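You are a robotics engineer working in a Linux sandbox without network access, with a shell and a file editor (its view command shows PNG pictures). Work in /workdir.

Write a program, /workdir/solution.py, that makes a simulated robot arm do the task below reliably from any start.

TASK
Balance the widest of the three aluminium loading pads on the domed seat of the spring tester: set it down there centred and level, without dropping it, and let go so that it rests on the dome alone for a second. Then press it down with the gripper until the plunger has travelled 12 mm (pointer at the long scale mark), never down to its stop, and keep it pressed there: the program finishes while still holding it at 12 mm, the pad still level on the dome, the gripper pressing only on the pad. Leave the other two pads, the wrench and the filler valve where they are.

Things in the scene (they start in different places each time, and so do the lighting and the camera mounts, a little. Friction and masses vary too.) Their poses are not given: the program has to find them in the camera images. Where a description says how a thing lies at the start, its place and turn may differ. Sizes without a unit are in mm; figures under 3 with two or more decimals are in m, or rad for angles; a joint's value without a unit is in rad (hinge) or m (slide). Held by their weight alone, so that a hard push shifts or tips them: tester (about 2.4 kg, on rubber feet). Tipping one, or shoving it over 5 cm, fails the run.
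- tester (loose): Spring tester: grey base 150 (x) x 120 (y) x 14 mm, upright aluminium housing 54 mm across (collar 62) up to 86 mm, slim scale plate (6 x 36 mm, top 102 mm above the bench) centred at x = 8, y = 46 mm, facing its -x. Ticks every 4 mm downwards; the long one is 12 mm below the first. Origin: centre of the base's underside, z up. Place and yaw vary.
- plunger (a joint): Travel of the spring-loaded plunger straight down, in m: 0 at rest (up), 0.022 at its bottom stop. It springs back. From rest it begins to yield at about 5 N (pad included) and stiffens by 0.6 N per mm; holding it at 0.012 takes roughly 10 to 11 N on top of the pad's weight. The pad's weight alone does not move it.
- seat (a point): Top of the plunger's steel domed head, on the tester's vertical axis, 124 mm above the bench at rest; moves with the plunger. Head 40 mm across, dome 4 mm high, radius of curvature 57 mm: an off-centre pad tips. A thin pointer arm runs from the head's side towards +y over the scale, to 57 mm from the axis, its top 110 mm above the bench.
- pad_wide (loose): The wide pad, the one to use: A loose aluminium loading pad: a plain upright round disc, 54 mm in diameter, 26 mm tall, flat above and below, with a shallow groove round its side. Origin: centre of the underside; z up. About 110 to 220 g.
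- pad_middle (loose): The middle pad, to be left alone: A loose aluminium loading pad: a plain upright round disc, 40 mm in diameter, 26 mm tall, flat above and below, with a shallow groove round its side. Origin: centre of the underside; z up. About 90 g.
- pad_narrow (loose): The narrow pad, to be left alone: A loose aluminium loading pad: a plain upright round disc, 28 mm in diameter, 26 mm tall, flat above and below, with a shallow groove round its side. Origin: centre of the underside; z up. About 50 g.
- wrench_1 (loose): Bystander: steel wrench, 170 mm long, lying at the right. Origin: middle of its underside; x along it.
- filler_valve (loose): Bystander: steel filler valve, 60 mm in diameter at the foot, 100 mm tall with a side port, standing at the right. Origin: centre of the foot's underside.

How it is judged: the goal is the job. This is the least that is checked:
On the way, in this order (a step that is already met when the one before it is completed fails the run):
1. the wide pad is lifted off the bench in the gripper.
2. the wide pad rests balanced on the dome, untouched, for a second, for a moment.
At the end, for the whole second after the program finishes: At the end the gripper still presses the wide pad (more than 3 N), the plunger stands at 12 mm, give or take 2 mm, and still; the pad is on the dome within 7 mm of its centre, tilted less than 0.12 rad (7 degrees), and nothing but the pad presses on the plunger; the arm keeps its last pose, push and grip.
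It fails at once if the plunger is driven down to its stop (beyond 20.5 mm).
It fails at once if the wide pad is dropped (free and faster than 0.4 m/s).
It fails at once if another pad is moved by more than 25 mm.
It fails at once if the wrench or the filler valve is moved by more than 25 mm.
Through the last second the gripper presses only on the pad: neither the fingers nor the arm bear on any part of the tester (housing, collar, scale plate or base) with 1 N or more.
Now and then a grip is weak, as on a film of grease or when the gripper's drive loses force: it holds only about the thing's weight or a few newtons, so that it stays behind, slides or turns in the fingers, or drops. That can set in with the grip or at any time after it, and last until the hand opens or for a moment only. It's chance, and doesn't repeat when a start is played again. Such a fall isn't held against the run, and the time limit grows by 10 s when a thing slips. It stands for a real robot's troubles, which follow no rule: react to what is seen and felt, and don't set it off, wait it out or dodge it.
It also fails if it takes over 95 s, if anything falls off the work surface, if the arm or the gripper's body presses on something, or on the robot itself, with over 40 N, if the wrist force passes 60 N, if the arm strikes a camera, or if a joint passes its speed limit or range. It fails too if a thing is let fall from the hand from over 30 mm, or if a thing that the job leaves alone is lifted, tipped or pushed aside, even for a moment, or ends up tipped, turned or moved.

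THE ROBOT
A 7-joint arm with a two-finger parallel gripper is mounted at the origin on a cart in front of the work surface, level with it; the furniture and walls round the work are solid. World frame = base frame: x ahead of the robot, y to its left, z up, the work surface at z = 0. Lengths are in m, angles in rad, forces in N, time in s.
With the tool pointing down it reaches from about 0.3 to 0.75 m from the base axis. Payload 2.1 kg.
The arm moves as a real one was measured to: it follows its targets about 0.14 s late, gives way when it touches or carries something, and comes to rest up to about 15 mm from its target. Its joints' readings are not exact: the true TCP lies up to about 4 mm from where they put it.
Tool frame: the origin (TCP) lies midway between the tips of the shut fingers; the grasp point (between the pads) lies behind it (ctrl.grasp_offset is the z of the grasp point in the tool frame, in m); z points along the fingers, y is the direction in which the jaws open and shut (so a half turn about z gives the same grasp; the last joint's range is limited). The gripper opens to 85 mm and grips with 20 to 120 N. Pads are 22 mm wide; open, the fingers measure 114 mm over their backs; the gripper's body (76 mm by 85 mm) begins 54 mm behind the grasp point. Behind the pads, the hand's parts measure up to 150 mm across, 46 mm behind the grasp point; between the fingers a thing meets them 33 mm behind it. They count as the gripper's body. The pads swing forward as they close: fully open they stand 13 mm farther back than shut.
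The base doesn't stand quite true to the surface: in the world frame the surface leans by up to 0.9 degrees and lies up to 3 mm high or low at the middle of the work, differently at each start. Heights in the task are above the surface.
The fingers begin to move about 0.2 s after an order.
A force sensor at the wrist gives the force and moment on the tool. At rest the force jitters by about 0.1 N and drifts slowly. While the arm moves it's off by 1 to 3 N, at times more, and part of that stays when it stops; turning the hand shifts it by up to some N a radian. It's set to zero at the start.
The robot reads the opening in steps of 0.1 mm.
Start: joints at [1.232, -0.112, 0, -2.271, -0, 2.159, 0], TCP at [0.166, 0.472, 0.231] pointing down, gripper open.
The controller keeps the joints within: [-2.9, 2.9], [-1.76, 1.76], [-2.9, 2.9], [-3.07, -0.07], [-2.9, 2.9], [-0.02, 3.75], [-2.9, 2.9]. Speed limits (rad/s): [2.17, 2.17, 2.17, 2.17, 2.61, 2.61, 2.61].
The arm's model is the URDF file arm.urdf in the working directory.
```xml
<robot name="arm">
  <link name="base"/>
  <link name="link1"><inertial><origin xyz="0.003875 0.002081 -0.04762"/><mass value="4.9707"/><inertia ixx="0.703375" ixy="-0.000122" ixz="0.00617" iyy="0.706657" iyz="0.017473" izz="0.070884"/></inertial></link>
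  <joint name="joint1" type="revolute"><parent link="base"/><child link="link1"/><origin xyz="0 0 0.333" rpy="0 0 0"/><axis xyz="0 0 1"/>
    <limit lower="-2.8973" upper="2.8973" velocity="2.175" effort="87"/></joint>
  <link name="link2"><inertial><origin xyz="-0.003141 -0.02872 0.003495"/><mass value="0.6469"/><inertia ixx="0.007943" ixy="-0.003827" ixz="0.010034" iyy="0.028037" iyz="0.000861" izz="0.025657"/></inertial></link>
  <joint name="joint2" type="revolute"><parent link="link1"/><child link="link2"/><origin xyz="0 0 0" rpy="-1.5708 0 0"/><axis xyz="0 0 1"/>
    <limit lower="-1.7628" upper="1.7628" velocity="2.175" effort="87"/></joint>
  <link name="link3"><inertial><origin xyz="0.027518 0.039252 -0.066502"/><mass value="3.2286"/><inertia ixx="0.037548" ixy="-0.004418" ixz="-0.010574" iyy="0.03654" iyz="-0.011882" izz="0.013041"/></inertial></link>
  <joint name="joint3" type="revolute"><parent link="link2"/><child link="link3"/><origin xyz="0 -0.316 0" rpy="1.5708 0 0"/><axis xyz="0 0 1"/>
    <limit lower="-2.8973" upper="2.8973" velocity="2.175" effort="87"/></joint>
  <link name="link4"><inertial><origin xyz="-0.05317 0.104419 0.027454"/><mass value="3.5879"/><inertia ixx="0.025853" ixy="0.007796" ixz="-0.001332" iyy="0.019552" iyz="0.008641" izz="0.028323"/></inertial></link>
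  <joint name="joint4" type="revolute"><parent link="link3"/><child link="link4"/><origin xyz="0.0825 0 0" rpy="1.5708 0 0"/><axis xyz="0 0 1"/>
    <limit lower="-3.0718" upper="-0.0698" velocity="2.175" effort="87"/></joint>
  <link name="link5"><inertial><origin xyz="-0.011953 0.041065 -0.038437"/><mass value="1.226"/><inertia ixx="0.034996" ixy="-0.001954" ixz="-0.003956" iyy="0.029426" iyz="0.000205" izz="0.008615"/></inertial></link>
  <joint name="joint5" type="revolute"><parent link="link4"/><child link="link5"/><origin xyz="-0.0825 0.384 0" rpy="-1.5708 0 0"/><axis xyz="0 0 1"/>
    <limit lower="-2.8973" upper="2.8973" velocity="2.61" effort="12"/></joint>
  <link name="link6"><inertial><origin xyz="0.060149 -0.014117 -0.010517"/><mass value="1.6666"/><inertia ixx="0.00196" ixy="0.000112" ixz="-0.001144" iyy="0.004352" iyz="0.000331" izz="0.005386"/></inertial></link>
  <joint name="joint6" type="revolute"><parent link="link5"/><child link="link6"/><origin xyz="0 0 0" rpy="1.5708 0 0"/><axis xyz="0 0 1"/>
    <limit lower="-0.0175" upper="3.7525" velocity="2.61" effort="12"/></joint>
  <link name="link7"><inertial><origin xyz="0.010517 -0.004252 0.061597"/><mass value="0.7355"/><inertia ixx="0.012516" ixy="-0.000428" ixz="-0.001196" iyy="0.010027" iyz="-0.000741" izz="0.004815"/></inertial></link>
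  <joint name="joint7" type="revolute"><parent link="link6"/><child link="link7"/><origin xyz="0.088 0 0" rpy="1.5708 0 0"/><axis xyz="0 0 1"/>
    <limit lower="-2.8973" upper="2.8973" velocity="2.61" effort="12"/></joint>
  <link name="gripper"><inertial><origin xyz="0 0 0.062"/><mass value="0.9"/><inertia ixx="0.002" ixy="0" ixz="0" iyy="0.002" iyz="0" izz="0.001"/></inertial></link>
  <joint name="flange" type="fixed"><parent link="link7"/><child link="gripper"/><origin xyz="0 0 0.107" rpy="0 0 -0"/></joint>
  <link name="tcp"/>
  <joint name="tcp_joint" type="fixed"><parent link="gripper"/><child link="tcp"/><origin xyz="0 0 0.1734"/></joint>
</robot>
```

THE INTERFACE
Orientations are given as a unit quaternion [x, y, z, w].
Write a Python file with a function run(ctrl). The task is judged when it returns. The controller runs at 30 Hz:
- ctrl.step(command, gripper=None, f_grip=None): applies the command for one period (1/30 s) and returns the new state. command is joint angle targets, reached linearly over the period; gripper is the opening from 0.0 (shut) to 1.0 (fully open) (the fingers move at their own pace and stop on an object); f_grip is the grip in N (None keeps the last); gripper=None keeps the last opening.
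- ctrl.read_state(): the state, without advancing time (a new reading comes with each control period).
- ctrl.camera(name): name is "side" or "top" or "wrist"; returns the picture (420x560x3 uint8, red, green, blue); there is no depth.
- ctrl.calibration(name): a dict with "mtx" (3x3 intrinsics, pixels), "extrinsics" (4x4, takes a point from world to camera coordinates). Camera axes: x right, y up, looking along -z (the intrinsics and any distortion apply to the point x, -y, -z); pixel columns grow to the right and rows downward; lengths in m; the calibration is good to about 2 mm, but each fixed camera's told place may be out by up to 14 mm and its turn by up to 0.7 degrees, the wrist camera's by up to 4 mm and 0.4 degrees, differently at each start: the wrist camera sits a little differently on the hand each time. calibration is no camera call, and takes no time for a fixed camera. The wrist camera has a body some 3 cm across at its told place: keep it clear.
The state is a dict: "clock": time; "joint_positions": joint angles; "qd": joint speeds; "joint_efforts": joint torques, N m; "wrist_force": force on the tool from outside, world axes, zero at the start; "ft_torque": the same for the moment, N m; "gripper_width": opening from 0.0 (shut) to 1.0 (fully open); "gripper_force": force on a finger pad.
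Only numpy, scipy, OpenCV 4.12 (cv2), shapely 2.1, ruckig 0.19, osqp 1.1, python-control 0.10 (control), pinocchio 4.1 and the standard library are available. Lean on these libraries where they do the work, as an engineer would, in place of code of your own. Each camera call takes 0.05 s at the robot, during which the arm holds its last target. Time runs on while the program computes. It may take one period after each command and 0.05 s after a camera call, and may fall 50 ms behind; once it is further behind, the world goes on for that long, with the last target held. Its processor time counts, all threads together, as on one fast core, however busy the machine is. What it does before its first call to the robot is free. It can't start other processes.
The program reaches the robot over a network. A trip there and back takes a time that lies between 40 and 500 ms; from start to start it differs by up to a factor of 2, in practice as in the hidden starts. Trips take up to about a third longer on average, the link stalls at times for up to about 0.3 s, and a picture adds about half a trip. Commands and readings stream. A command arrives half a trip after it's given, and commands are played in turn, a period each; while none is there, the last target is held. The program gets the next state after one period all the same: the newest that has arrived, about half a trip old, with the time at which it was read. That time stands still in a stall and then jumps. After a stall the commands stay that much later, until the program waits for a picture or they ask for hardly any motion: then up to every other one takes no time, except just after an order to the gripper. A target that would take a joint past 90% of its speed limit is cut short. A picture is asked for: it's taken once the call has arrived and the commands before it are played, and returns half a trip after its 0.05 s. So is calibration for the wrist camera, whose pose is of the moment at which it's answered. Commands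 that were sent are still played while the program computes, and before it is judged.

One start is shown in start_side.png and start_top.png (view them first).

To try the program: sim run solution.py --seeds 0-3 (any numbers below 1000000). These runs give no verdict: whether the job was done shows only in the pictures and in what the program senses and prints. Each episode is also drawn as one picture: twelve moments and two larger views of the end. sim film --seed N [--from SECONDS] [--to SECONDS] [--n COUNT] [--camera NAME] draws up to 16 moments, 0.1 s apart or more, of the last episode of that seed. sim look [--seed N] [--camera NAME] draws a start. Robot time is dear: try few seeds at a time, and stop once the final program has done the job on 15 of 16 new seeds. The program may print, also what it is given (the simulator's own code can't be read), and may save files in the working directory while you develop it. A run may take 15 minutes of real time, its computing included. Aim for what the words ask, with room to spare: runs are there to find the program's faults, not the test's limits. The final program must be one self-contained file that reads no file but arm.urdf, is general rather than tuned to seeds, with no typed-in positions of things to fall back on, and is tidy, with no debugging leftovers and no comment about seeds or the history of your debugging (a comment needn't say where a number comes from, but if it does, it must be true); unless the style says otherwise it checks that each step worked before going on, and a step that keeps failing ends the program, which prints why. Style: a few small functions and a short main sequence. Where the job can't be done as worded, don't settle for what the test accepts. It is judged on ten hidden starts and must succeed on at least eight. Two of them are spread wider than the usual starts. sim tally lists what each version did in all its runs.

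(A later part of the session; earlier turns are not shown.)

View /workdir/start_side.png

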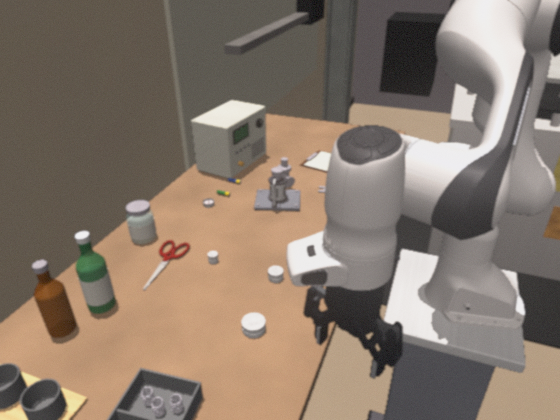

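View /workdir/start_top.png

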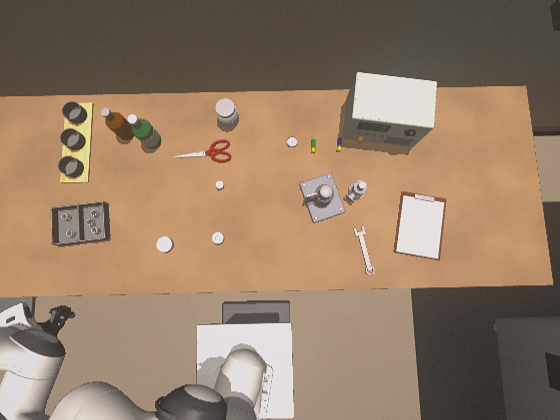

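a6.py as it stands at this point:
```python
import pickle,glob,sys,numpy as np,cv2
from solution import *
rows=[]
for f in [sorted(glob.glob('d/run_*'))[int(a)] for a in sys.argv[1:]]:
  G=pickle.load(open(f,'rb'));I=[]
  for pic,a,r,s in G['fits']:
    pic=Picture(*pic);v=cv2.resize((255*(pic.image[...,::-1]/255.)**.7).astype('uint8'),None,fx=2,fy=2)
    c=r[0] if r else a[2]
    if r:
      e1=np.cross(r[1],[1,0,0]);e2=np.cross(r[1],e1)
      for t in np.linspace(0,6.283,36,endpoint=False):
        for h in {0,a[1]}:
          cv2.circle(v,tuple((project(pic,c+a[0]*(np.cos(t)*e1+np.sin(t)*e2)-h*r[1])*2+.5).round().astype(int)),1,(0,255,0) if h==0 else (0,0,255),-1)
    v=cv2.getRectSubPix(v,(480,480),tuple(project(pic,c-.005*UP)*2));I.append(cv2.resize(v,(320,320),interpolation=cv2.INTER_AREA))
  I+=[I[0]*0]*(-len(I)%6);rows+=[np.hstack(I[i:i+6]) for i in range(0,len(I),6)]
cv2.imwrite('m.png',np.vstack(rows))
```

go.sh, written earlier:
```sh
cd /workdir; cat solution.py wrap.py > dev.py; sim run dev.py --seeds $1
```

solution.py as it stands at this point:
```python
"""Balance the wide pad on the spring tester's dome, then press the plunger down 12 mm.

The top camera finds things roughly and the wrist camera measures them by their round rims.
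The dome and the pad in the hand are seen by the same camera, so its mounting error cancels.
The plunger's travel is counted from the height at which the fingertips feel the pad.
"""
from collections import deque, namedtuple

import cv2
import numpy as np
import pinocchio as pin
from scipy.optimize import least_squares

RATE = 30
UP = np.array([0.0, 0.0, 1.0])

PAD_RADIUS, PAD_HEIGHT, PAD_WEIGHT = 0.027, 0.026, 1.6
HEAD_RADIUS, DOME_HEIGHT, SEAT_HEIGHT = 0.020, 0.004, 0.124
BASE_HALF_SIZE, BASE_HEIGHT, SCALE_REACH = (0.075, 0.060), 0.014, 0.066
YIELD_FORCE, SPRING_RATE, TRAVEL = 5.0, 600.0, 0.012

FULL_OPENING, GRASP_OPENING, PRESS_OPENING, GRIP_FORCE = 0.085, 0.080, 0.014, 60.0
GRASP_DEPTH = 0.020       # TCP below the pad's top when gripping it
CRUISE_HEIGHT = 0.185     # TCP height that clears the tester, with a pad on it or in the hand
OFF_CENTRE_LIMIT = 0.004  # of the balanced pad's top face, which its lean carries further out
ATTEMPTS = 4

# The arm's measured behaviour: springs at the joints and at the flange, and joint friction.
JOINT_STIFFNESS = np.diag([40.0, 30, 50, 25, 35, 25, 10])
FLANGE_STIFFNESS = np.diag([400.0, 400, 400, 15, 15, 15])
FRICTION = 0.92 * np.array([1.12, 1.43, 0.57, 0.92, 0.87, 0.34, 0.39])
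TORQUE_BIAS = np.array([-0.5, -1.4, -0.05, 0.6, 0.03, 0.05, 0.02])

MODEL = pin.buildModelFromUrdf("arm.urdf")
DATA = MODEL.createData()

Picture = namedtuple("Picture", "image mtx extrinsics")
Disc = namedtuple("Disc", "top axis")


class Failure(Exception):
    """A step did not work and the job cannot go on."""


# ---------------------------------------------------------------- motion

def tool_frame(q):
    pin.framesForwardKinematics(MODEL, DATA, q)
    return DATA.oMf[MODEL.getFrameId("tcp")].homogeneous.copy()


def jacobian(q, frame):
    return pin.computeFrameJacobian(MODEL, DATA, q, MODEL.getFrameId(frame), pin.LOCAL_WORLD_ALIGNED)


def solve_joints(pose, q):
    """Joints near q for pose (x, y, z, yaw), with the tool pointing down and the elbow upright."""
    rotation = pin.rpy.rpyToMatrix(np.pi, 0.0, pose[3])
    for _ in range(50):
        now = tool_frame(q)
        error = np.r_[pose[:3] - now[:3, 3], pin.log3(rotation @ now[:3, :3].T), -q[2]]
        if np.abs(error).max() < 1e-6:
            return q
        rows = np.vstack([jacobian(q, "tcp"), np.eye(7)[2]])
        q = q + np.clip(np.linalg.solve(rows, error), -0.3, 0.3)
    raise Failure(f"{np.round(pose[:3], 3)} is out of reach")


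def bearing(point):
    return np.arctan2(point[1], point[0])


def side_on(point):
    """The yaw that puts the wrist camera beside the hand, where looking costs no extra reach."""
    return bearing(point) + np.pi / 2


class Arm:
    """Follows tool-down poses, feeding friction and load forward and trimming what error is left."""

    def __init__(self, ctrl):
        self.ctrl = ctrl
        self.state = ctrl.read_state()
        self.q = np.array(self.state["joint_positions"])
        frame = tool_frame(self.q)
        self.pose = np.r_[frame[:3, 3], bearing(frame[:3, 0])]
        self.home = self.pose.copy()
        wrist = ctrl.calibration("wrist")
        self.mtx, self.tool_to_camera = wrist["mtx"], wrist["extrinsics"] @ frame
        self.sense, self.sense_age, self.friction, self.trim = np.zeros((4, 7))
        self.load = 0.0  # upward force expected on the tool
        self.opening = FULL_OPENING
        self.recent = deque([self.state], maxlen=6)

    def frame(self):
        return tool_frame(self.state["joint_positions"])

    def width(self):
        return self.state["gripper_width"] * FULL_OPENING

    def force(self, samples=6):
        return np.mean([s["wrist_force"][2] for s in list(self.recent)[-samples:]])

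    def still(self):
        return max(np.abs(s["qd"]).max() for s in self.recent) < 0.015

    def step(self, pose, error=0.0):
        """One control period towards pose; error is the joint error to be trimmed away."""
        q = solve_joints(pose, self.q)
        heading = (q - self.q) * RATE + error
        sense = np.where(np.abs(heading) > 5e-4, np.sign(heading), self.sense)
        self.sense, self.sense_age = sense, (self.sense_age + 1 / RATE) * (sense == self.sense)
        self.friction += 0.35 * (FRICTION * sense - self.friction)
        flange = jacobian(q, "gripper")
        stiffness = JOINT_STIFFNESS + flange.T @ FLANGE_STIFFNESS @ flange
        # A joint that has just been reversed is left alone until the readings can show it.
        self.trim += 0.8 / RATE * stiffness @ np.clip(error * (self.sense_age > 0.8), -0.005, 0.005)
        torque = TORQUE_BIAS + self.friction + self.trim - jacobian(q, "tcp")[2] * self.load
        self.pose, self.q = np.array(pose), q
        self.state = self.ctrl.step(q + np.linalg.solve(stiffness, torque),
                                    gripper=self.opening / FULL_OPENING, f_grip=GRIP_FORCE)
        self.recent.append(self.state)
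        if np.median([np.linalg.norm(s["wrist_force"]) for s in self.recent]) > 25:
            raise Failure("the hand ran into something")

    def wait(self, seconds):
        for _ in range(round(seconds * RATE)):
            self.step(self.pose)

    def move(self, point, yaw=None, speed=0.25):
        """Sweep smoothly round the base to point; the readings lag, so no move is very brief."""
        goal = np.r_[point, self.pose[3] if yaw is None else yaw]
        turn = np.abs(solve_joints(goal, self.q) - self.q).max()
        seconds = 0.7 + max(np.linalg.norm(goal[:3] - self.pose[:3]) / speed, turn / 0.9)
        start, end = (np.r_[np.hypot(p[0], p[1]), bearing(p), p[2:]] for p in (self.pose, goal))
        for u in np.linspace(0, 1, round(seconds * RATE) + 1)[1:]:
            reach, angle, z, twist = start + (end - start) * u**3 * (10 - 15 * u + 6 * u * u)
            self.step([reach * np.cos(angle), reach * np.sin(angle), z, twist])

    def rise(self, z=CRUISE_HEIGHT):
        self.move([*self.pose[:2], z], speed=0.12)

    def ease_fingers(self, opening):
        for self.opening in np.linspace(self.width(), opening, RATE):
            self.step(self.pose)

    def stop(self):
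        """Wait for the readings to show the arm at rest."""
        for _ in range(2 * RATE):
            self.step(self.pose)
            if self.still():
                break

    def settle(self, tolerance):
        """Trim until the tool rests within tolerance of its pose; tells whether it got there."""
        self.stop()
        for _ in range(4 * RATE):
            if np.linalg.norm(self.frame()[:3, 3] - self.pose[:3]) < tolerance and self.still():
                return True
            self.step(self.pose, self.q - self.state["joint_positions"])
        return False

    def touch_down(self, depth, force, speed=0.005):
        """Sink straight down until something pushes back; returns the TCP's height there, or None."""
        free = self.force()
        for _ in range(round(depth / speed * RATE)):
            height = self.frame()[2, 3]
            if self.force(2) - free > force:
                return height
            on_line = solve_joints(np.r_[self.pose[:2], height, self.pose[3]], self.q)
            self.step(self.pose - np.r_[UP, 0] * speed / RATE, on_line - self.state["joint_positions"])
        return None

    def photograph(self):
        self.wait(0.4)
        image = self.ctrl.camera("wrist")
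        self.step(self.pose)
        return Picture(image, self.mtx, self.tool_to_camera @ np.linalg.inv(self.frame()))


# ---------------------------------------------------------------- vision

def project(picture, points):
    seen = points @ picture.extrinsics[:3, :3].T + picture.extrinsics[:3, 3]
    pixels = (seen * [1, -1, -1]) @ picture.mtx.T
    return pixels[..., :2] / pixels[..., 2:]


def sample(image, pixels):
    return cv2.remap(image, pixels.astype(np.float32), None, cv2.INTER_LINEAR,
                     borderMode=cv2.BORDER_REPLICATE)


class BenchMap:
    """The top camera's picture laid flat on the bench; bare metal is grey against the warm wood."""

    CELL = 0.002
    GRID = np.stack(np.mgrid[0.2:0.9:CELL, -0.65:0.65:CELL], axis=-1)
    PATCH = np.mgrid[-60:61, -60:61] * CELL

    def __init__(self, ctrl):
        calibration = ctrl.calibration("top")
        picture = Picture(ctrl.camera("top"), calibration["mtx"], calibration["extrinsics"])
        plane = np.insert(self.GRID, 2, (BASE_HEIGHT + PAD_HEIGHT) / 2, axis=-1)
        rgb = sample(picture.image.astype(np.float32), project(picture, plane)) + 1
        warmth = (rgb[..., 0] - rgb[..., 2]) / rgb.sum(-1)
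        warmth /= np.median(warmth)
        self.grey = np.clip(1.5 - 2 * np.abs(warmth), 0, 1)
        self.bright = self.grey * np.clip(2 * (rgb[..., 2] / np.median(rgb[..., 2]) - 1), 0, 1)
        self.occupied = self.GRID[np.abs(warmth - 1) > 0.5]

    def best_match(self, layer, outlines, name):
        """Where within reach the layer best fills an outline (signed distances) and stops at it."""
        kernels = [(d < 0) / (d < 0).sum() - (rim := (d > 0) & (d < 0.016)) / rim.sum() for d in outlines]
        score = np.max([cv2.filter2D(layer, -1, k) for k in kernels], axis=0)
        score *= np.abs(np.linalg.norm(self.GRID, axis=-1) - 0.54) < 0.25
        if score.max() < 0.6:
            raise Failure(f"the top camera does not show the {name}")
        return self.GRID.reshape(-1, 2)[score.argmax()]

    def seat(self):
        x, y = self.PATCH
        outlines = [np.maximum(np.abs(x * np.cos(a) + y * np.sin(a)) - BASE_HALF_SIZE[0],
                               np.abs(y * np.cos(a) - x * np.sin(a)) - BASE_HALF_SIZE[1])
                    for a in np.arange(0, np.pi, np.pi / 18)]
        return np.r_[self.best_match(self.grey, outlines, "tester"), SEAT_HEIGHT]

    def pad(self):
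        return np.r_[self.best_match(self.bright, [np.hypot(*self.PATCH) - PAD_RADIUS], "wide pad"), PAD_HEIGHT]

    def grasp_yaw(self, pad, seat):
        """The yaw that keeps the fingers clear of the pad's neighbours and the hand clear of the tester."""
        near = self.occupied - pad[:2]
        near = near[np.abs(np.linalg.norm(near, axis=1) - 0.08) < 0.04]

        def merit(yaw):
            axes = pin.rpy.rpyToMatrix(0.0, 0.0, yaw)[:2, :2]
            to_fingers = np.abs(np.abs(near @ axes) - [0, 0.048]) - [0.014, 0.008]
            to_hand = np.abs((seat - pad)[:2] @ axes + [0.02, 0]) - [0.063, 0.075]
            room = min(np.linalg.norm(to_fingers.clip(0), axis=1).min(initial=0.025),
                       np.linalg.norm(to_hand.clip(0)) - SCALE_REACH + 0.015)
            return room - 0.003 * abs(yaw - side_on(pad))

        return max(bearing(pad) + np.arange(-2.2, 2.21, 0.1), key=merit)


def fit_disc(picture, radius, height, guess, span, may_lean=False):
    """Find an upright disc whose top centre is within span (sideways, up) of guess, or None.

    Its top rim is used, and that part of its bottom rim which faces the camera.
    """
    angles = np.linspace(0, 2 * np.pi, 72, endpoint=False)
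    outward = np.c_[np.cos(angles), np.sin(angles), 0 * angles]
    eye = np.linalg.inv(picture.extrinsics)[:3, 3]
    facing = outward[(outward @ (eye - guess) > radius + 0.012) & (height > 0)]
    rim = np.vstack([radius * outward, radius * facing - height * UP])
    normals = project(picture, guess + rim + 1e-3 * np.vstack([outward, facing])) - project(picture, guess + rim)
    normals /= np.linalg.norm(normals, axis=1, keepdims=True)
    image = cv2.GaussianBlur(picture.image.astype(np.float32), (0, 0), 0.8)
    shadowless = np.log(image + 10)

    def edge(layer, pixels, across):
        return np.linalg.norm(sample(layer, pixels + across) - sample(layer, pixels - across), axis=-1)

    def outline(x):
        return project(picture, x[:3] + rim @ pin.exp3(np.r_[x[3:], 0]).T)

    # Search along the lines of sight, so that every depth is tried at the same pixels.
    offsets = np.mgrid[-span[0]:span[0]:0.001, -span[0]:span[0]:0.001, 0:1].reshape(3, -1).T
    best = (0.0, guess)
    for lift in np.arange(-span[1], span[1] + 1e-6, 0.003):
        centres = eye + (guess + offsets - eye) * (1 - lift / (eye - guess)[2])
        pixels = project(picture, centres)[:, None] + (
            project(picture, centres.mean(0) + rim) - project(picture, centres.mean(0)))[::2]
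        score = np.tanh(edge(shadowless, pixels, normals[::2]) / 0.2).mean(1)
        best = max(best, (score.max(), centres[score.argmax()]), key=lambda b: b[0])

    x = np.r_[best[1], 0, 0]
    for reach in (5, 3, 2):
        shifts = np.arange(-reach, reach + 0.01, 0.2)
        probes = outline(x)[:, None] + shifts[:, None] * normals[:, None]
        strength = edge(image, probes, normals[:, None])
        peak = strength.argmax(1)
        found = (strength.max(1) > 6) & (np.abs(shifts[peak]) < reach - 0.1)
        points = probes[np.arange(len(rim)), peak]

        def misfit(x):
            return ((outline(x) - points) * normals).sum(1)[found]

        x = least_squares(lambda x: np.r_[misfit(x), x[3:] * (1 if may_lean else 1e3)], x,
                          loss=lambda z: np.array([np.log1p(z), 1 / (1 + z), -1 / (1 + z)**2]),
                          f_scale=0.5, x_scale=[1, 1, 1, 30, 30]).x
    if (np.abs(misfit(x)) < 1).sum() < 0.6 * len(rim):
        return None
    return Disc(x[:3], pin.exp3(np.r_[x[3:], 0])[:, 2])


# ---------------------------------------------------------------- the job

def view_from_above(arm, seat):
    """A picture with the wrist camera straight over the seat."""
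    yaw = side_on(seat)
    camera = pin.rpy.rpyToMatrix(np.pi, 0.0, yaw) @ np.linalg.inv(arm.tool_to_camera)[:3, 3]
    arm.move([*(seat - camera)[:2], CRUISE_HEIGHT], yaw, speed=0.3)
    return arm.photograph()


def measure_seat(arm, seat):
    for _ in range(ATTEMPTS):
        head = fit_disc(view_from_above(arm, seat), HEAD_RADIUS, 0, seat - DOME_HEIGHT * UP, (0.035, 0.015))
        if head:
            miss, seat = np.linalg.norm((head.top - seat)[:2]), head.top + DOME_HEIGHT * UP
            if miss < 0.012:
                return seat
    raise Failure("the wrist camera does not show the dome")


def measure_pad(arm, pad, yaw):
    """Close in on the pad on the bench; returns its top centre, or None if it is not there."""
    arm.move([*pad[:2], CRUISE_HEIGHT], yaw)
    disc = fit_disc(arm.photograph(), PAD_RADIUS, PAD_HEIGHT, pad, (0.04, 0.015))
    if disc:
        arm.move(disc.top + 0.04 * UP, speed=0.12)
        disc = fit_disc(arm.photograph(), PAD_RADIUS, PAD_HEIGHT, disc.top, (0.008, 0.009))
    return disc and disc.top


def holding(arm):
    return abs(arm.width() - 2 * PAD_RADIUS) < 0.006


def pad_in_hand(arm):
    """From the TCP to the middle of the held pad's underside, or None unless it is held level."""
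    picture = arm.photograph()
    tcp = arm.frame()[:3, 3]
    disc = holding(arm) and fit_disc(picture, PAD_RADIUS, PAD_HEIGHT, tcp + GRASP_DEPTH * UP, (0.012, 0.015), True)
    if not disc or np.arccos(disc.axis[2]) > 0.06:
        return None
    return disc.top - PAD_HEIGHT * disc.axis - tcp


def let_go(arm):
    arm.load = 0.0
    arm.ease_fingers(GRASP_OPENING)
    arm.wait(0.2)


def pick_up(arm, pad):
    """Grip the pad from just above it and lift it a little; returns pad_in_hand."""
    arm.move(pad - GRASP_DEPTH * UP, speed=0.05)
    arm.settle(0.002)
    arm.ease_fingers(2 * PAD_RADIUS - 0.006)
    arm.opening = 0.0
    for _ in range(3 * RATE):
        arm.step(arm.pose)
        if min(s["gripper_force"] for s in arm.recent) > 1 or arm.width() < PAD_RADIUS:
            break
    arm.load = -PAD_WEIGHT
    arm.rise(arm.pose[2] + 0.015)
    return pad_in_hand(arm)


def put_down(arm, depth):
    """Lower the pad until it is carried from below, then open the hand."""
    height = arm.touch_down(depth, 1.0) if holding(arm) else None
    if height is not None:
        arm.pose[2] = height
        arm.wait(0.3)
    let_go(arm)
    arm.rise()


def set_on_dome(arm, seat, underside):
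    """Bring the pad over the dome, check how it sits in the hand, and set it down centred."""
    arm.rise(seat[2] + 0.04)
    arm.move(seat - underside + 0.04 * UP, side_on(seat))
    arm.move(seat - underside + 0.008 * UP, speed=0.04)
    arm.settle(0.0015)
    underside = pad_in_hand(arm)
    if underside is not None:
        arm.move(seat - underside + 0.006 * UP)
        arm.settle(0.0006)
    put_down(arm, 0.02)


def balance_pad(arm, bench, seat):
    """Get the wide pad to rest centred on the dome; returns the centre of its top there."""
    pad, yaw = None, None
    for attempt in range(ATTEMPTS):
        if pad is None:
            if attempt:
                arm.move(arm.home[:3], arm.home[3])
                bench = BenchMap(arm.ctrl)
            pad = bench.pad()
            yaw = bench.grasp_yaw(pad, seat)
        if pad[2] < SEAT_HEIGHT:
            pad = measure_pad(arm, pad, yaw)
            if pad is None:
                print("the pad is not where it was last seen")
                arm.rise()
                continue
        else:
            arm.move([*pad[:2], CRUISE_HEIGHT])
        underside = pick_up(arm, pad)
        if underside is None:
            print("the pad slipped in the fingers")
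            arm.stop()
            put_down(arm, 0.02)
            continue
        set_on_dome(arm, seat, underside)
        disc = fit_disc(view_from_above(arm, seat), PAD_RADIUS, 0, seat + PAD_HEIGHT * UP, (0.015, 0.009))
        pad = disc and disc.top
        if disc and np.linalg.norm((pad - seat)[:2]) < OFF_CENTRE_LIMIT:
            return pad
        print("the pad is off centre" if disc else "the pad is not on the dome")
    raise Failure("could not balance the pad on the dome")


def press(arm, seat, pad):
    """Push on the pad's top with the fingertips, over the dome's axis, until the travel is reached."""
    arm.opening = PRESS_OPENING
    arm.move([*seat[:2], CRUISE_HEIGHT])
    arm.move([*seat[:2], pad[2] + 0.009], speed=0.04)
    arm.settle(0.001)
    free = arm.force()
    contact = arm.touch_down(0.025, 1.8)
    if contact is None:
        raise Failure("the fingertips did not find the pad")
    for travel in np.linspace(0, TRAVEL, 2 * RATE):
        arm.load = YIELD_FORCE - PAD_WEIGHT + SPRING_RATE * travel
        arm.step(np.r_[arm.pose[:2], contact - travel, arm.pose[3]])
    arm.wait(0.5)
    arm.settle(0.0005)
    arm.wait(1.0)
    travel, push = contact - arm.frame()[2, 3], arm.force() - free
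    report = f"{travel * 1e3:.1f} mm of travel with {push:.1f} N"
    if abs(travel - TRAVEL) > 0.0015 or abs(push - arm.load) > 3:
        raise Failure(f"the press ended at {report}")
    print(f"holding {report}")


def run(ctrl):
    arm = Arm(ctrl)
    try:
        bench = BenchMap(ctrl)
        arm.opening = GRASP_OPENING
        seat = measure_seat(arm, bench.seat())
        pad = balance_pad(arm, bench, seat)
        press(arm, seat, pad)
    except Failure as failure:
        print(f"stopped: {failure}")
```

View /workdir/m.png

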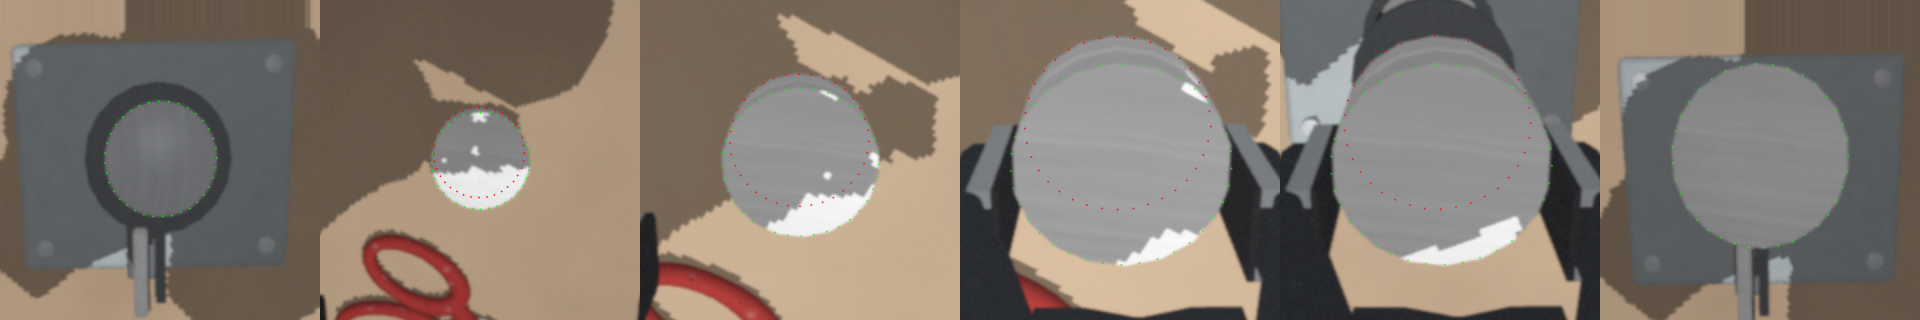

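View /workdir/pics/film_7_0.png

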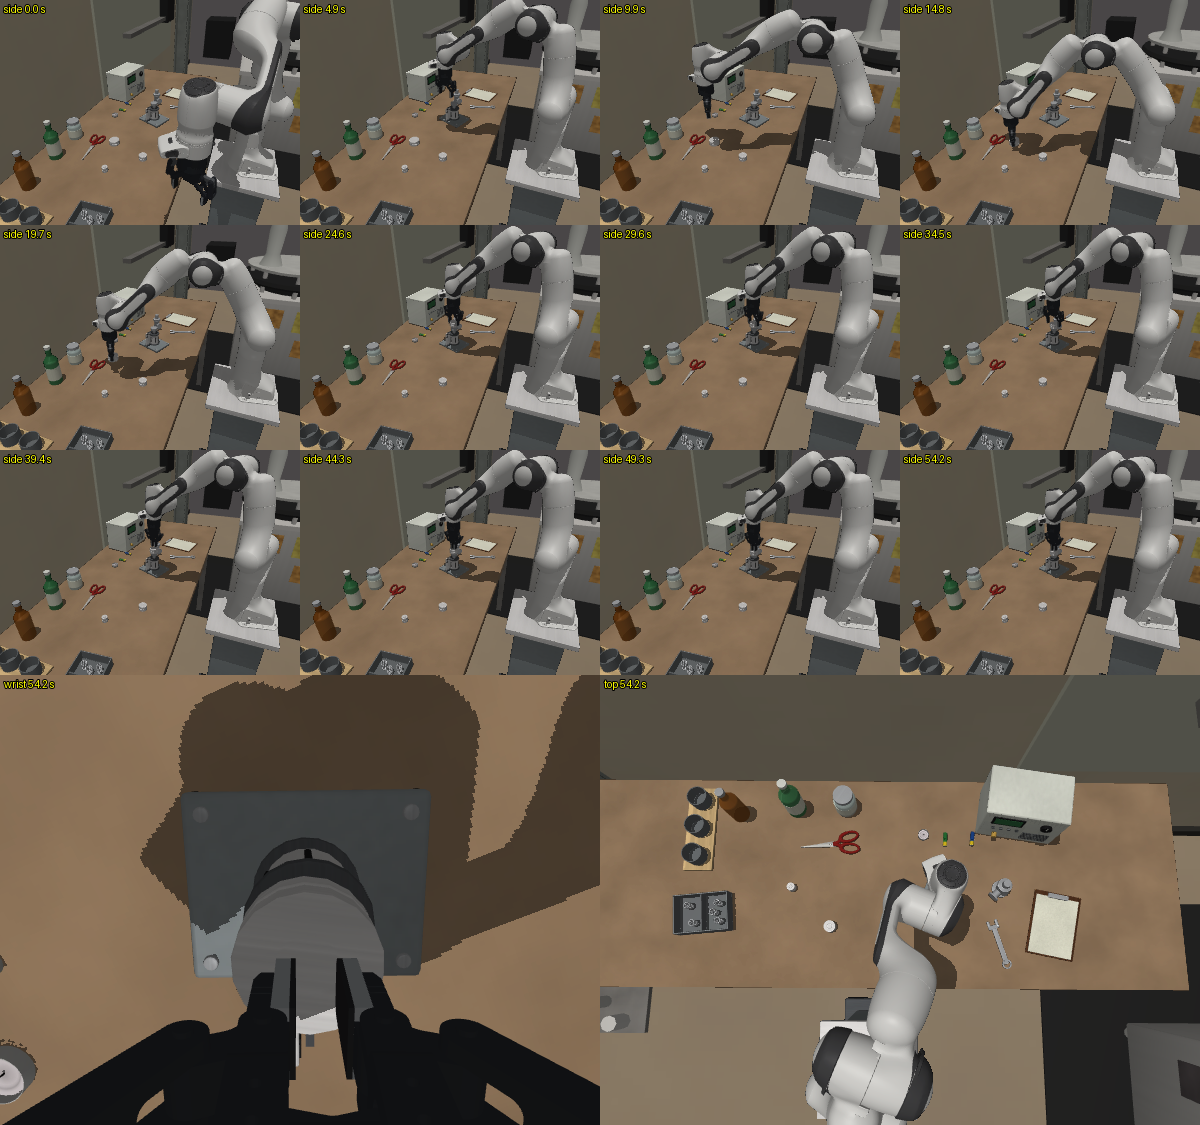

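```bash
cd /workdir; cat > chk.py <<'E'
"""Independent check: pad relative to the tester's base plate, within a single picture."""
import pickle,glob,sys,numpy as np,cv2
from solution import *
np.set_printoptions(precision=1,suppress=True,linewidth=170)
u=np.linspace(-.85,.85,30);o=np.ones(30)
E=np.vstack([np.c_[u*.075,o*.06],np.c_[u*.075,-o*.06],np.c_[o*.075,u*.06],np.c_[-o*.075,u*.06]]);N=np.repeat([[0,1],[0,-1],[1,0],[-1,0]],30,0)
def base(pic,seat,yaw=None):
    f=cv2.GaussianBlur(pic.image.astype(np.float32),(0,0),.8)+1;w=(f[...,0]-f[...,2])/f.sum(-1)
    def pts(x,d=0):
        R=pin.rpy.rpyToMatrix(0.,0.,float(x[3]));return project(pic,np.c_[E+d*N,np.zeros(120)]@R.T+x[:3])
    c=seat-.11*UP
    if yaw is None: yaw=max(np.arange(0,np.pi,.02),key=lambda a:(sample(w,pts(np.r_[c,a],.004)[None])-sample(w,pts(np.r_[c,a],-.004)[None])).mean())
    x=np.r_[c,yaw]
    for r in (8,4,3):
        uv=pts(x);n=pts(x,.001)-uv;n/=np.linalg.norm(n,axis=1)[:,None];s=np.arange(-r,r+.01,.1);P=uv[:,None]+s[:,None]*n[:,None]
        ch=f[...,0]-f[...,2]
        g=sample(w,P+n[:,None])-sample(w,P-n[:,None]);ok=(g.max(1)>.04)&(uv>3).all(1)&(uv<[556,416]).all(1)&(sample(f[...,1],(uv-4*n)[None])[0]>30)&(sample(f[...,1],(uv+4*n)[None])[0]>30)
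        p=P[np.arange(120),(sample(ch,P+n[:,None])-sample(ch,P-n[:,None])).argmax(1)]
        x=least_squares(lambda x:((pts(x)-p)*n).sum(1)[ok],x,loss='cauchy',f_scale=.4,x_scale=[1,1,1,20]).x
    return x,ok.reshape(4,30).sum(1)
for a in sys.argv[1:]:
    G=pickle.load(open(sorted(glob.glob('d/run_*'))[int(a)],'rb'))
    heads=[f for f in G['fits'] if f[1][0]==.02 and f[2]];seat=heads[-1][2][0]+.004*UP
    b0,k=base(Picture(*heads[-1][0]),seat);print('run',a,'seat',seat*1e3,'seat-base',(seat-b0[:3])*1e3,k)
    for f in G['fits']:
        if f[2] and f[1][0]==.027 and f[2][0][2]>.13:
            b,k=base(Picture(*f[0]),seat,b0[3]);print('   ','hand' if f[1][1] else 'dome','base shift',(b-b0)[:3]*1e3,'pad-seat',(f[2][0]-seat)*1e3,'corrected',(f[2][0]-seat-(b-b0)[:3])*1e3,k)
    if G['extra']:
        pic=Picture(*G['extra'][0][0]);b,k=base(pic,seat,b0[3]);print('    end  base shift',(b-b0)[:3]*1e3,k,end=' ')
        d=fit_disc(pic,.027,.026,seat+.014*UP,(.006,.006),True)
        print(d and ((d.top-seat)*1e3,d.axis[:2]*1e3),'finger force',G['extra'][0][1]['gripper_force'])
E
python3 chk.py -1
```

```text
run -1 seat [ 530.4 -217.3  126.6] seat-base [ -0.4  -1.2 114.4] [30 25 30 30]
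    hand base shift [-0.2 -0.3  0.4] pad-seat [-0.5 -2.  34.3] corrected [-0.4 -1.7 33.9] [30  0 30 30]
    dome base shift [-0.1  0.  -0. ] pad-seat [-0.4 -2.9 21.9] corrected [-0.3 -2.9 22. ] [20 26 30 30]
    end  base shift [-0.6 -0.1  0.1] [30  8 30 30] (array([ 0.1, -1.8, 11.5]), array([-4.1,  1.1])) finger force 5.168142085312866
```

```bash
cd /workdir; python3 - <<'E'
s=open('solution.py').read()
def R(a,b):
    global s
    assert s.count(a)==1,a
    s=s.replace(a,b)
R('''    def settle(self, tolerance):
        """Trim until the tool rests within tolerance of its pose; tells whether it got there."""
        self.stop()
        for _ in range(4 * RATE):
            if np.linalg.norm(self.frame()[:3, 3] - self.pose[:3]) < tolerance and self.still():
''','''    def settle(self, sideways, upwards):
        """Trim until the tool rests this close to its pose; tells whether it got there."""
        self.wait_until(self.still)
        for _ in range(4 * RATE):
            miss = self.frame()[:3, 3] - self.pose[:3]
            if np.hypot(*miss[:2]) < sideways and abs(miss[2]) < upwards and self.still():
''')
R('''    def stop(self):
        """Wait for the readings to show the arm at rest."""
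        for _ in range(2 * RATE):
            self.step(self.pose)
            if self.still():
                break
''','''    def wait_until(self, condition, seconds=2.5):
        for _ in range(round(seconds * RATE)):
            self.step(self.pose)
            if condition():
                return True
        return False
''')
R('''    arm.wait(0.2)
''','''    if not arm.wait_until(lambda: arm.width() > 2 * PAD_RADIUS + 0.008):
        raise Failure("the hand does not open")
''')
R('''    for _ in range(3 * RATE):
        arm.step(arm.pose)
        if min(s["gripper_force"] for s in arm.recent) > 1 or arm.width() < PAD_RADIUS:
            break
''','''    arm.wait_until(lambda: min(s["gripper_force"] for s in arm.recent) > 1 or arm.width() < PAD_RADIUS)
''')
R('arm.stop()','arm.wait_until(arm.still)')
R('settle(0.002)','settle(0.002, 0.002)');R('settle(0.0015)','settle(0.002, 0.003)');R('settle(0.0006)','settle(0.0008, 0.002)');R('settle(0.001)','settle(0.0012, 0.003)');R('settle(0.0005)','settle(0.003, 0.0005)')
open('solution.py','w').write(s)
E
cp wrap.py wrap0.py; cat >> wrap.py <<'E'
_bp=balance_pad
def balance_pad(arm,bench,seat):
    p=_bp(arm,bench,seat)
    for i in range(2): fit_disc(arm.photograph(),PAD_RADIUS,0,p,(.004,.003))
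    return p
E
sh go.sh 25-27; python3 chk.py -3 -2 -1; python3 a6.py -3 -2 -1
```

View /workdir/m.png

```text
seed 25: ran (53.83 s, 0.33 s of it while the program computed)
  peaks (forces smoothed over 0.04 s; joint_speed as a share of its limit): {'wrist_N': 10.85, 'joint_speed': 0.39}
  printed:
      6.2 fit (array([ 625.1, -347.6,  121.9]), array([-0., -0.]))
      8.3 fit (array([ 625.2, -347.6,  122.1]), array([-0., -0.]))
      11.9 fit (array([547.7,  94. ,  19.9]), array([-0., -0.]))
      15.0 fit (array([547.8,  93.9,  22.2]), array([0., 0.]))
      16.8 - 17.6 settle 1000.0 err [0.8 0.9 0.9] F [-0.3  0.3  0.4] w 80.0 g 0
      21.4 fit (array([549.5,  92.9,  38. ]), array([0.013, 0.005]))
      20.1 - 21.4 pad_in_hand [-0.3 -2.3 -6.5] err [1.7 1.1 1.3] F [-0.2  0.2 -1.2] w 51.8 g 63
      27.3 - 27.9 settle 1000.0 err [ 0.5  0.5 -0.1] F [-0.4 -0.1 -1.3] w 51.8 g 63
      29.2 fit (array([ 626.8, -346.7,  160. ]), array([0.004, 0.013]))
      27.9 - 29.2 pad_in_hand [ 0.7 -2.2 -6.6] err [ 0.5  0.5 -0.1] F [-0.2 -0.1 -1.1] w 51.8 g 63
      29.9 - 31.5 settle 1000.0 err [ 0.6  0.5 -0.6] F [-0.3  0.2 -1.1] w 51.8 g 63
      31.5 - 34.0 touch_down 129.6 err [-0.1  0.3  3.6] F [-0.2  0.2 -0.2] w 51.8 g 63
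      34.3 - 35.5 let_go None err [-0.3 -0.1 -0.1] F [-0.2 -0.   0.6] w 62.2 g 0
      38.8 fit (array([ 623.3, -350.3,  147.5]), array([ 0., -0.]))
      40.0 fit (array([ 623.4, -350.4,  147.4]), array([ 0., -0.]))
      41.3 fit (array([ 623.4, -350.5,  147.4]), array([ 0., -0.]))
      43.7 - 45.1 settle 1000.0 err [-0.4 -1.  -0.9] F [-0.4  0.   0.3] w 14.0 g 0
      45.1 - 47.2 touch_down 151.6 err [0.3 0.6 5.8] F [-0.1  0.5  2.4] w 14.0 g 1
      49.7 - 49.8 settle 1000.0 err [ 0.2  0.5 -0.1] F [ 0.1  0.5 11.1] w 14.0 g 5
    holding 12.8 mm of travel with 10.6 N
seed 26: ran (52.97 s, 0.35 s of it while the program computed)
  peaks (forces smoothed over 0.04 s; joint_speed as a share of its limit): {'wrist_N': 10.64, 'joint_speed': 0.42}
  printed:
      5.7 fit (array([ 548.3, -246.8,  119.4]), array([ 0., -0.]))
      7.8 fit (array([ 548.4, -246.7,  119.7]), array([ 0., -0.]))
      11.5 fit (array([613.4, 244.8,  17.6]), array([ 0., -0.]))
      14.6 fit (array([613.5, 244. ,  20. ]), array([ 0., -0.]))
      16.5 - 17.2 settle 1000.0 err [0.2 1.2 0.3] F [ 0.1 -0.1  0.1] w 80.0 g 0
      21.0 fit (array([615. , 244.2,  35.1]), array([0.005, 0.001]))
      19.7 - 21.0 pad_in_hand [ 0.3 -1.3 -6.4] err [1.1 1.5 0.6] F [ 0.1  0.3 -2. ] w 51.8 g 63
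      27.1 - 27.8 settle 1000.0 err [ 0.1 -0.3  0.5] F [ 0.   0.3 -1.8] w 51.8 g 63
      29.0 fit (array([ 547.6, -246.8,  158.2]), array([0.005, 0.003]))
      27.8 - 29.0 pad_in_hand [-0.7 -1.2 -6.4] err [ 0.1 -0.3  0.5] F [ 0.1  0.2 -1.5] w 51.8 g 63
      29.7 - 30.1 settle 1000.0 err [-0.3  0.4  1.8] F [-0.3 -0.1 -1.4] w 51.8 g 63
      30.1 - 32.5 touch_down 127.6 err [0.4 0.1 3.7] F [-0.3  0.  -0.6] w 51.8 g 63
      32.8 - 34.0 let_go None err [ 0.2  0.1 -0.2] F [ 0.1  0.2 -0. ] w 62.4 g 0
      37.3 fit (array([ 546.8, -247.9,  145.7]), array([-0., -0.]))
      38.5 fit (array([ 546.8, -248. ,  145.7]), array([-0., -0.]))
      39.8 fit (array([ 546.9, -248. ,  145.8]), array([-0., -0.]))
      42.2 - 43.9 settle 1000.0 err [-0.  -0.1 -0.7] F [-0.2 -0.1 -0.2] w 14.0 g 0
      43.9 - 46.2 touch_down 149.1 err [0.5 0.5 5.9] F [-0.3  0.8  1.7] w 14.0 g 1
      48.7 - 48.9 settle 1000.0 err [0.4 0.5 0. ] F [ 0.1  0.4 10.4] w 14.0 g 5
    holding 12.5 mm of travel with 10.8 N
seed 27: ran (50.49 s, 0.28 s of it while the program computed)
  peaks (forces smoothed over 0.04 s; joint_speed as a share of its limit): {'wrist_N': 10.64, 'joint_speed': 0.53}
  printed:
      4.3 fit (array([452.1, -68.8, 120.5]), array([ 0., -0.]))
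      6.0 fit (array([452. , -68.8, 120.3]), array([-0., -0.]))
      10.9 fit (array([479.1,  72.1,  22.3]), array([-0.,  0.]))
      13.7 fit (array([479.2,  71. ,  24.3]), array([-0., -0.]))
      15.6 - 16.1 settle 1000.0 err [1.3 0.1 1.5] F [-1.1  0.1  0.3] w 80.0 g 0
      19.3 fit (array([484.6,  71.7,  40.8]), array([-0.011, -0.013]))
      18.4 - 19.3 pad_in_hand [ 3.2  0.8 -6.9] err [2.6 0.2 2.4] F [-0.9  0.1 -1.2] w 51.9 g 63
      26.9 - 27.4 settle 1000.0 err [ 0.6 -0.2  2.3] F [-0.1  0.6 -0.9] w 51.9 g 63
      28.3 fit (array([446.4, -69.2, 160.4]), array([0.004, 0.007]))
      27.4 - 28.3 pad_in_hand [-3.2  0.5 -7. ] err [ 0.6 -0.2  2.3] F [-0.2  0.4 -1. ] w 51.9 g 63
      29.0 - 30.5 settle 1000.0 err [ 0.1 -0.1  2. ] F [-0.   0.1 -1.1] w 51.9 g 63
      30.5 - 33.0 touch_down 128.6 err [0.1 0.  3.5] F [-0.7  0.2  0.2] w 51.9 g 63
      33.3 - 34.3 let_go None err [-0.2  0.  -0.1] F [-0.2  0.3  0.2] w 66.4 g 0
      37.4 fit (array([450.1, -71.9, 145.6]), array([-0., -0.]))
      38.3 fit (array([450.1, -71.9, 145.6]), array([-0., -0.]))
      39.2 fit (array([450.2, -72. , 145.6]), array([-0., -0.]))
      41.6 - 42.9 settle 1000.0 err [-0.4 -0.1 -0.3] F [ 0.2  0.2 -0. ] w 14.0 g 0
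      42.9 - 44.4 touch_down 152.0 err [0.8 0.3 5.1] F [-0.3  0.9  1.9] w 14.0 g 1
      46.9 - 47.0 settle 1000.0 err [0.7 0.5 0.4] F [ 0.   0.7 10.9] w 14.0 g 5
    holding 11.6 mm of travel with 10.7 N
seed 25 drawn, picture: /workdir/pics/film_10_25.png
seed 26 drawn, picture: /workdir/pics/film_10_26.png
seed 27 drawn, picture: /workdir/pics/film_10_27.png
3 run
run -3 seat [452.  -68.8 124.3] seat-base [ -0.2  -1.3 114.7] [25 23 30 30]
    hand base shift [ 0.5 -0.1 -0.1] pad-seat [-5.7 -0.3 36.1] corrected [-6.1 -0.3 36.2] [ 0 30 28 30]
    dome base shift [-0.1  0.1 -0.4] pad-seat [-2.  -3.1 21.3] corrected [-1.9 -3.2 21.7] [25 21 30 30]
    dome base shift [-0.1  0.1 -0.4] pad-seat [-1.9 -3.1 21.3] corrected [-1.8 -3.2 21.6] [25 21 30 30]
    dome base shift [-0.1  0.1 -0.4] pad-seat [-1.9 -3.1 21.3] corrected [-1.8 -3.2 21.7] [25 21 30 30]
    end  base shift [ 0.1 -0.2 -0. ] [ 7 30 30 30] (array([-0.5, -1.6, 10.6]), array([  0.2, -77.8])) finger force 5.309177135350183
run -2 seat [ 548.4 -246.7  123.7] seat-base [  0.1   0.1 115.3] [26 22 30 17]
    hand base shift [ 0.5 -0.2  0.6] pad-seat [-0.7 -0.1 34.5] corrected [-1.2  0.1 33.9] [14 30 13 30]
    dome base shift [-0.1 -0.  -0.2] pad-seat [-1.6 -1.2 22. ] corrected [-1.5 -1.2 22.2] [26 22 30 17]
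    dome base shift [-0.  0. -0.] pad-seat [-1.6 -1.3 22.1] corrected [-1.5 -1.3 22.1] [26 22 30 17]
    dome base shift [-0.   0.  -0.1] pad-seat [-1.4 -1.3 22.1] corrected [-1.4 -1.4 22.2] [26 22 30 17]
    end  base shift [ 0.  -0.1  0.3] [14 30 16 30] (array([-0.3, -0.4, 10.7]), array([-1. ,  4.2])) finger force 5.326095161726698
run -1 seat [ 625.2 -347.6  126.1] seat-base [  1.2   0.7 114.8] [26 19 30 22]
    hand base shift [-0.1  0.1 -0.4] pad-seat [ 1.6  0.9 33.9] corrected [ 1.7  0.8 34.3] [11 30 20 30]
    dome base shift [-0.   0.  -0.1] pad-seat [-1.9 -2.7 21.3] corrected [-1.8 -2.7 21.4] [26 18 30 21]
    dome base shift [-0.   0.  -0.1] pad-seat [-1.8 -2.8 21.3] corrected [-1.7 -2.8 21.3] [26 18 30 21]
    dome base shift [-0.  0. -0.] pad-seat [-1.7 -2.8 21.3] corrected [-1.7 -2.9 21.3] [26 18 30 21]
    end  base shift [-0.5  0.3 -0.8] [10 30 25 30] (array([-1.1, -1.5,  9.8]), array([5.4, 7.2])) finger force 5.418327242368832
```

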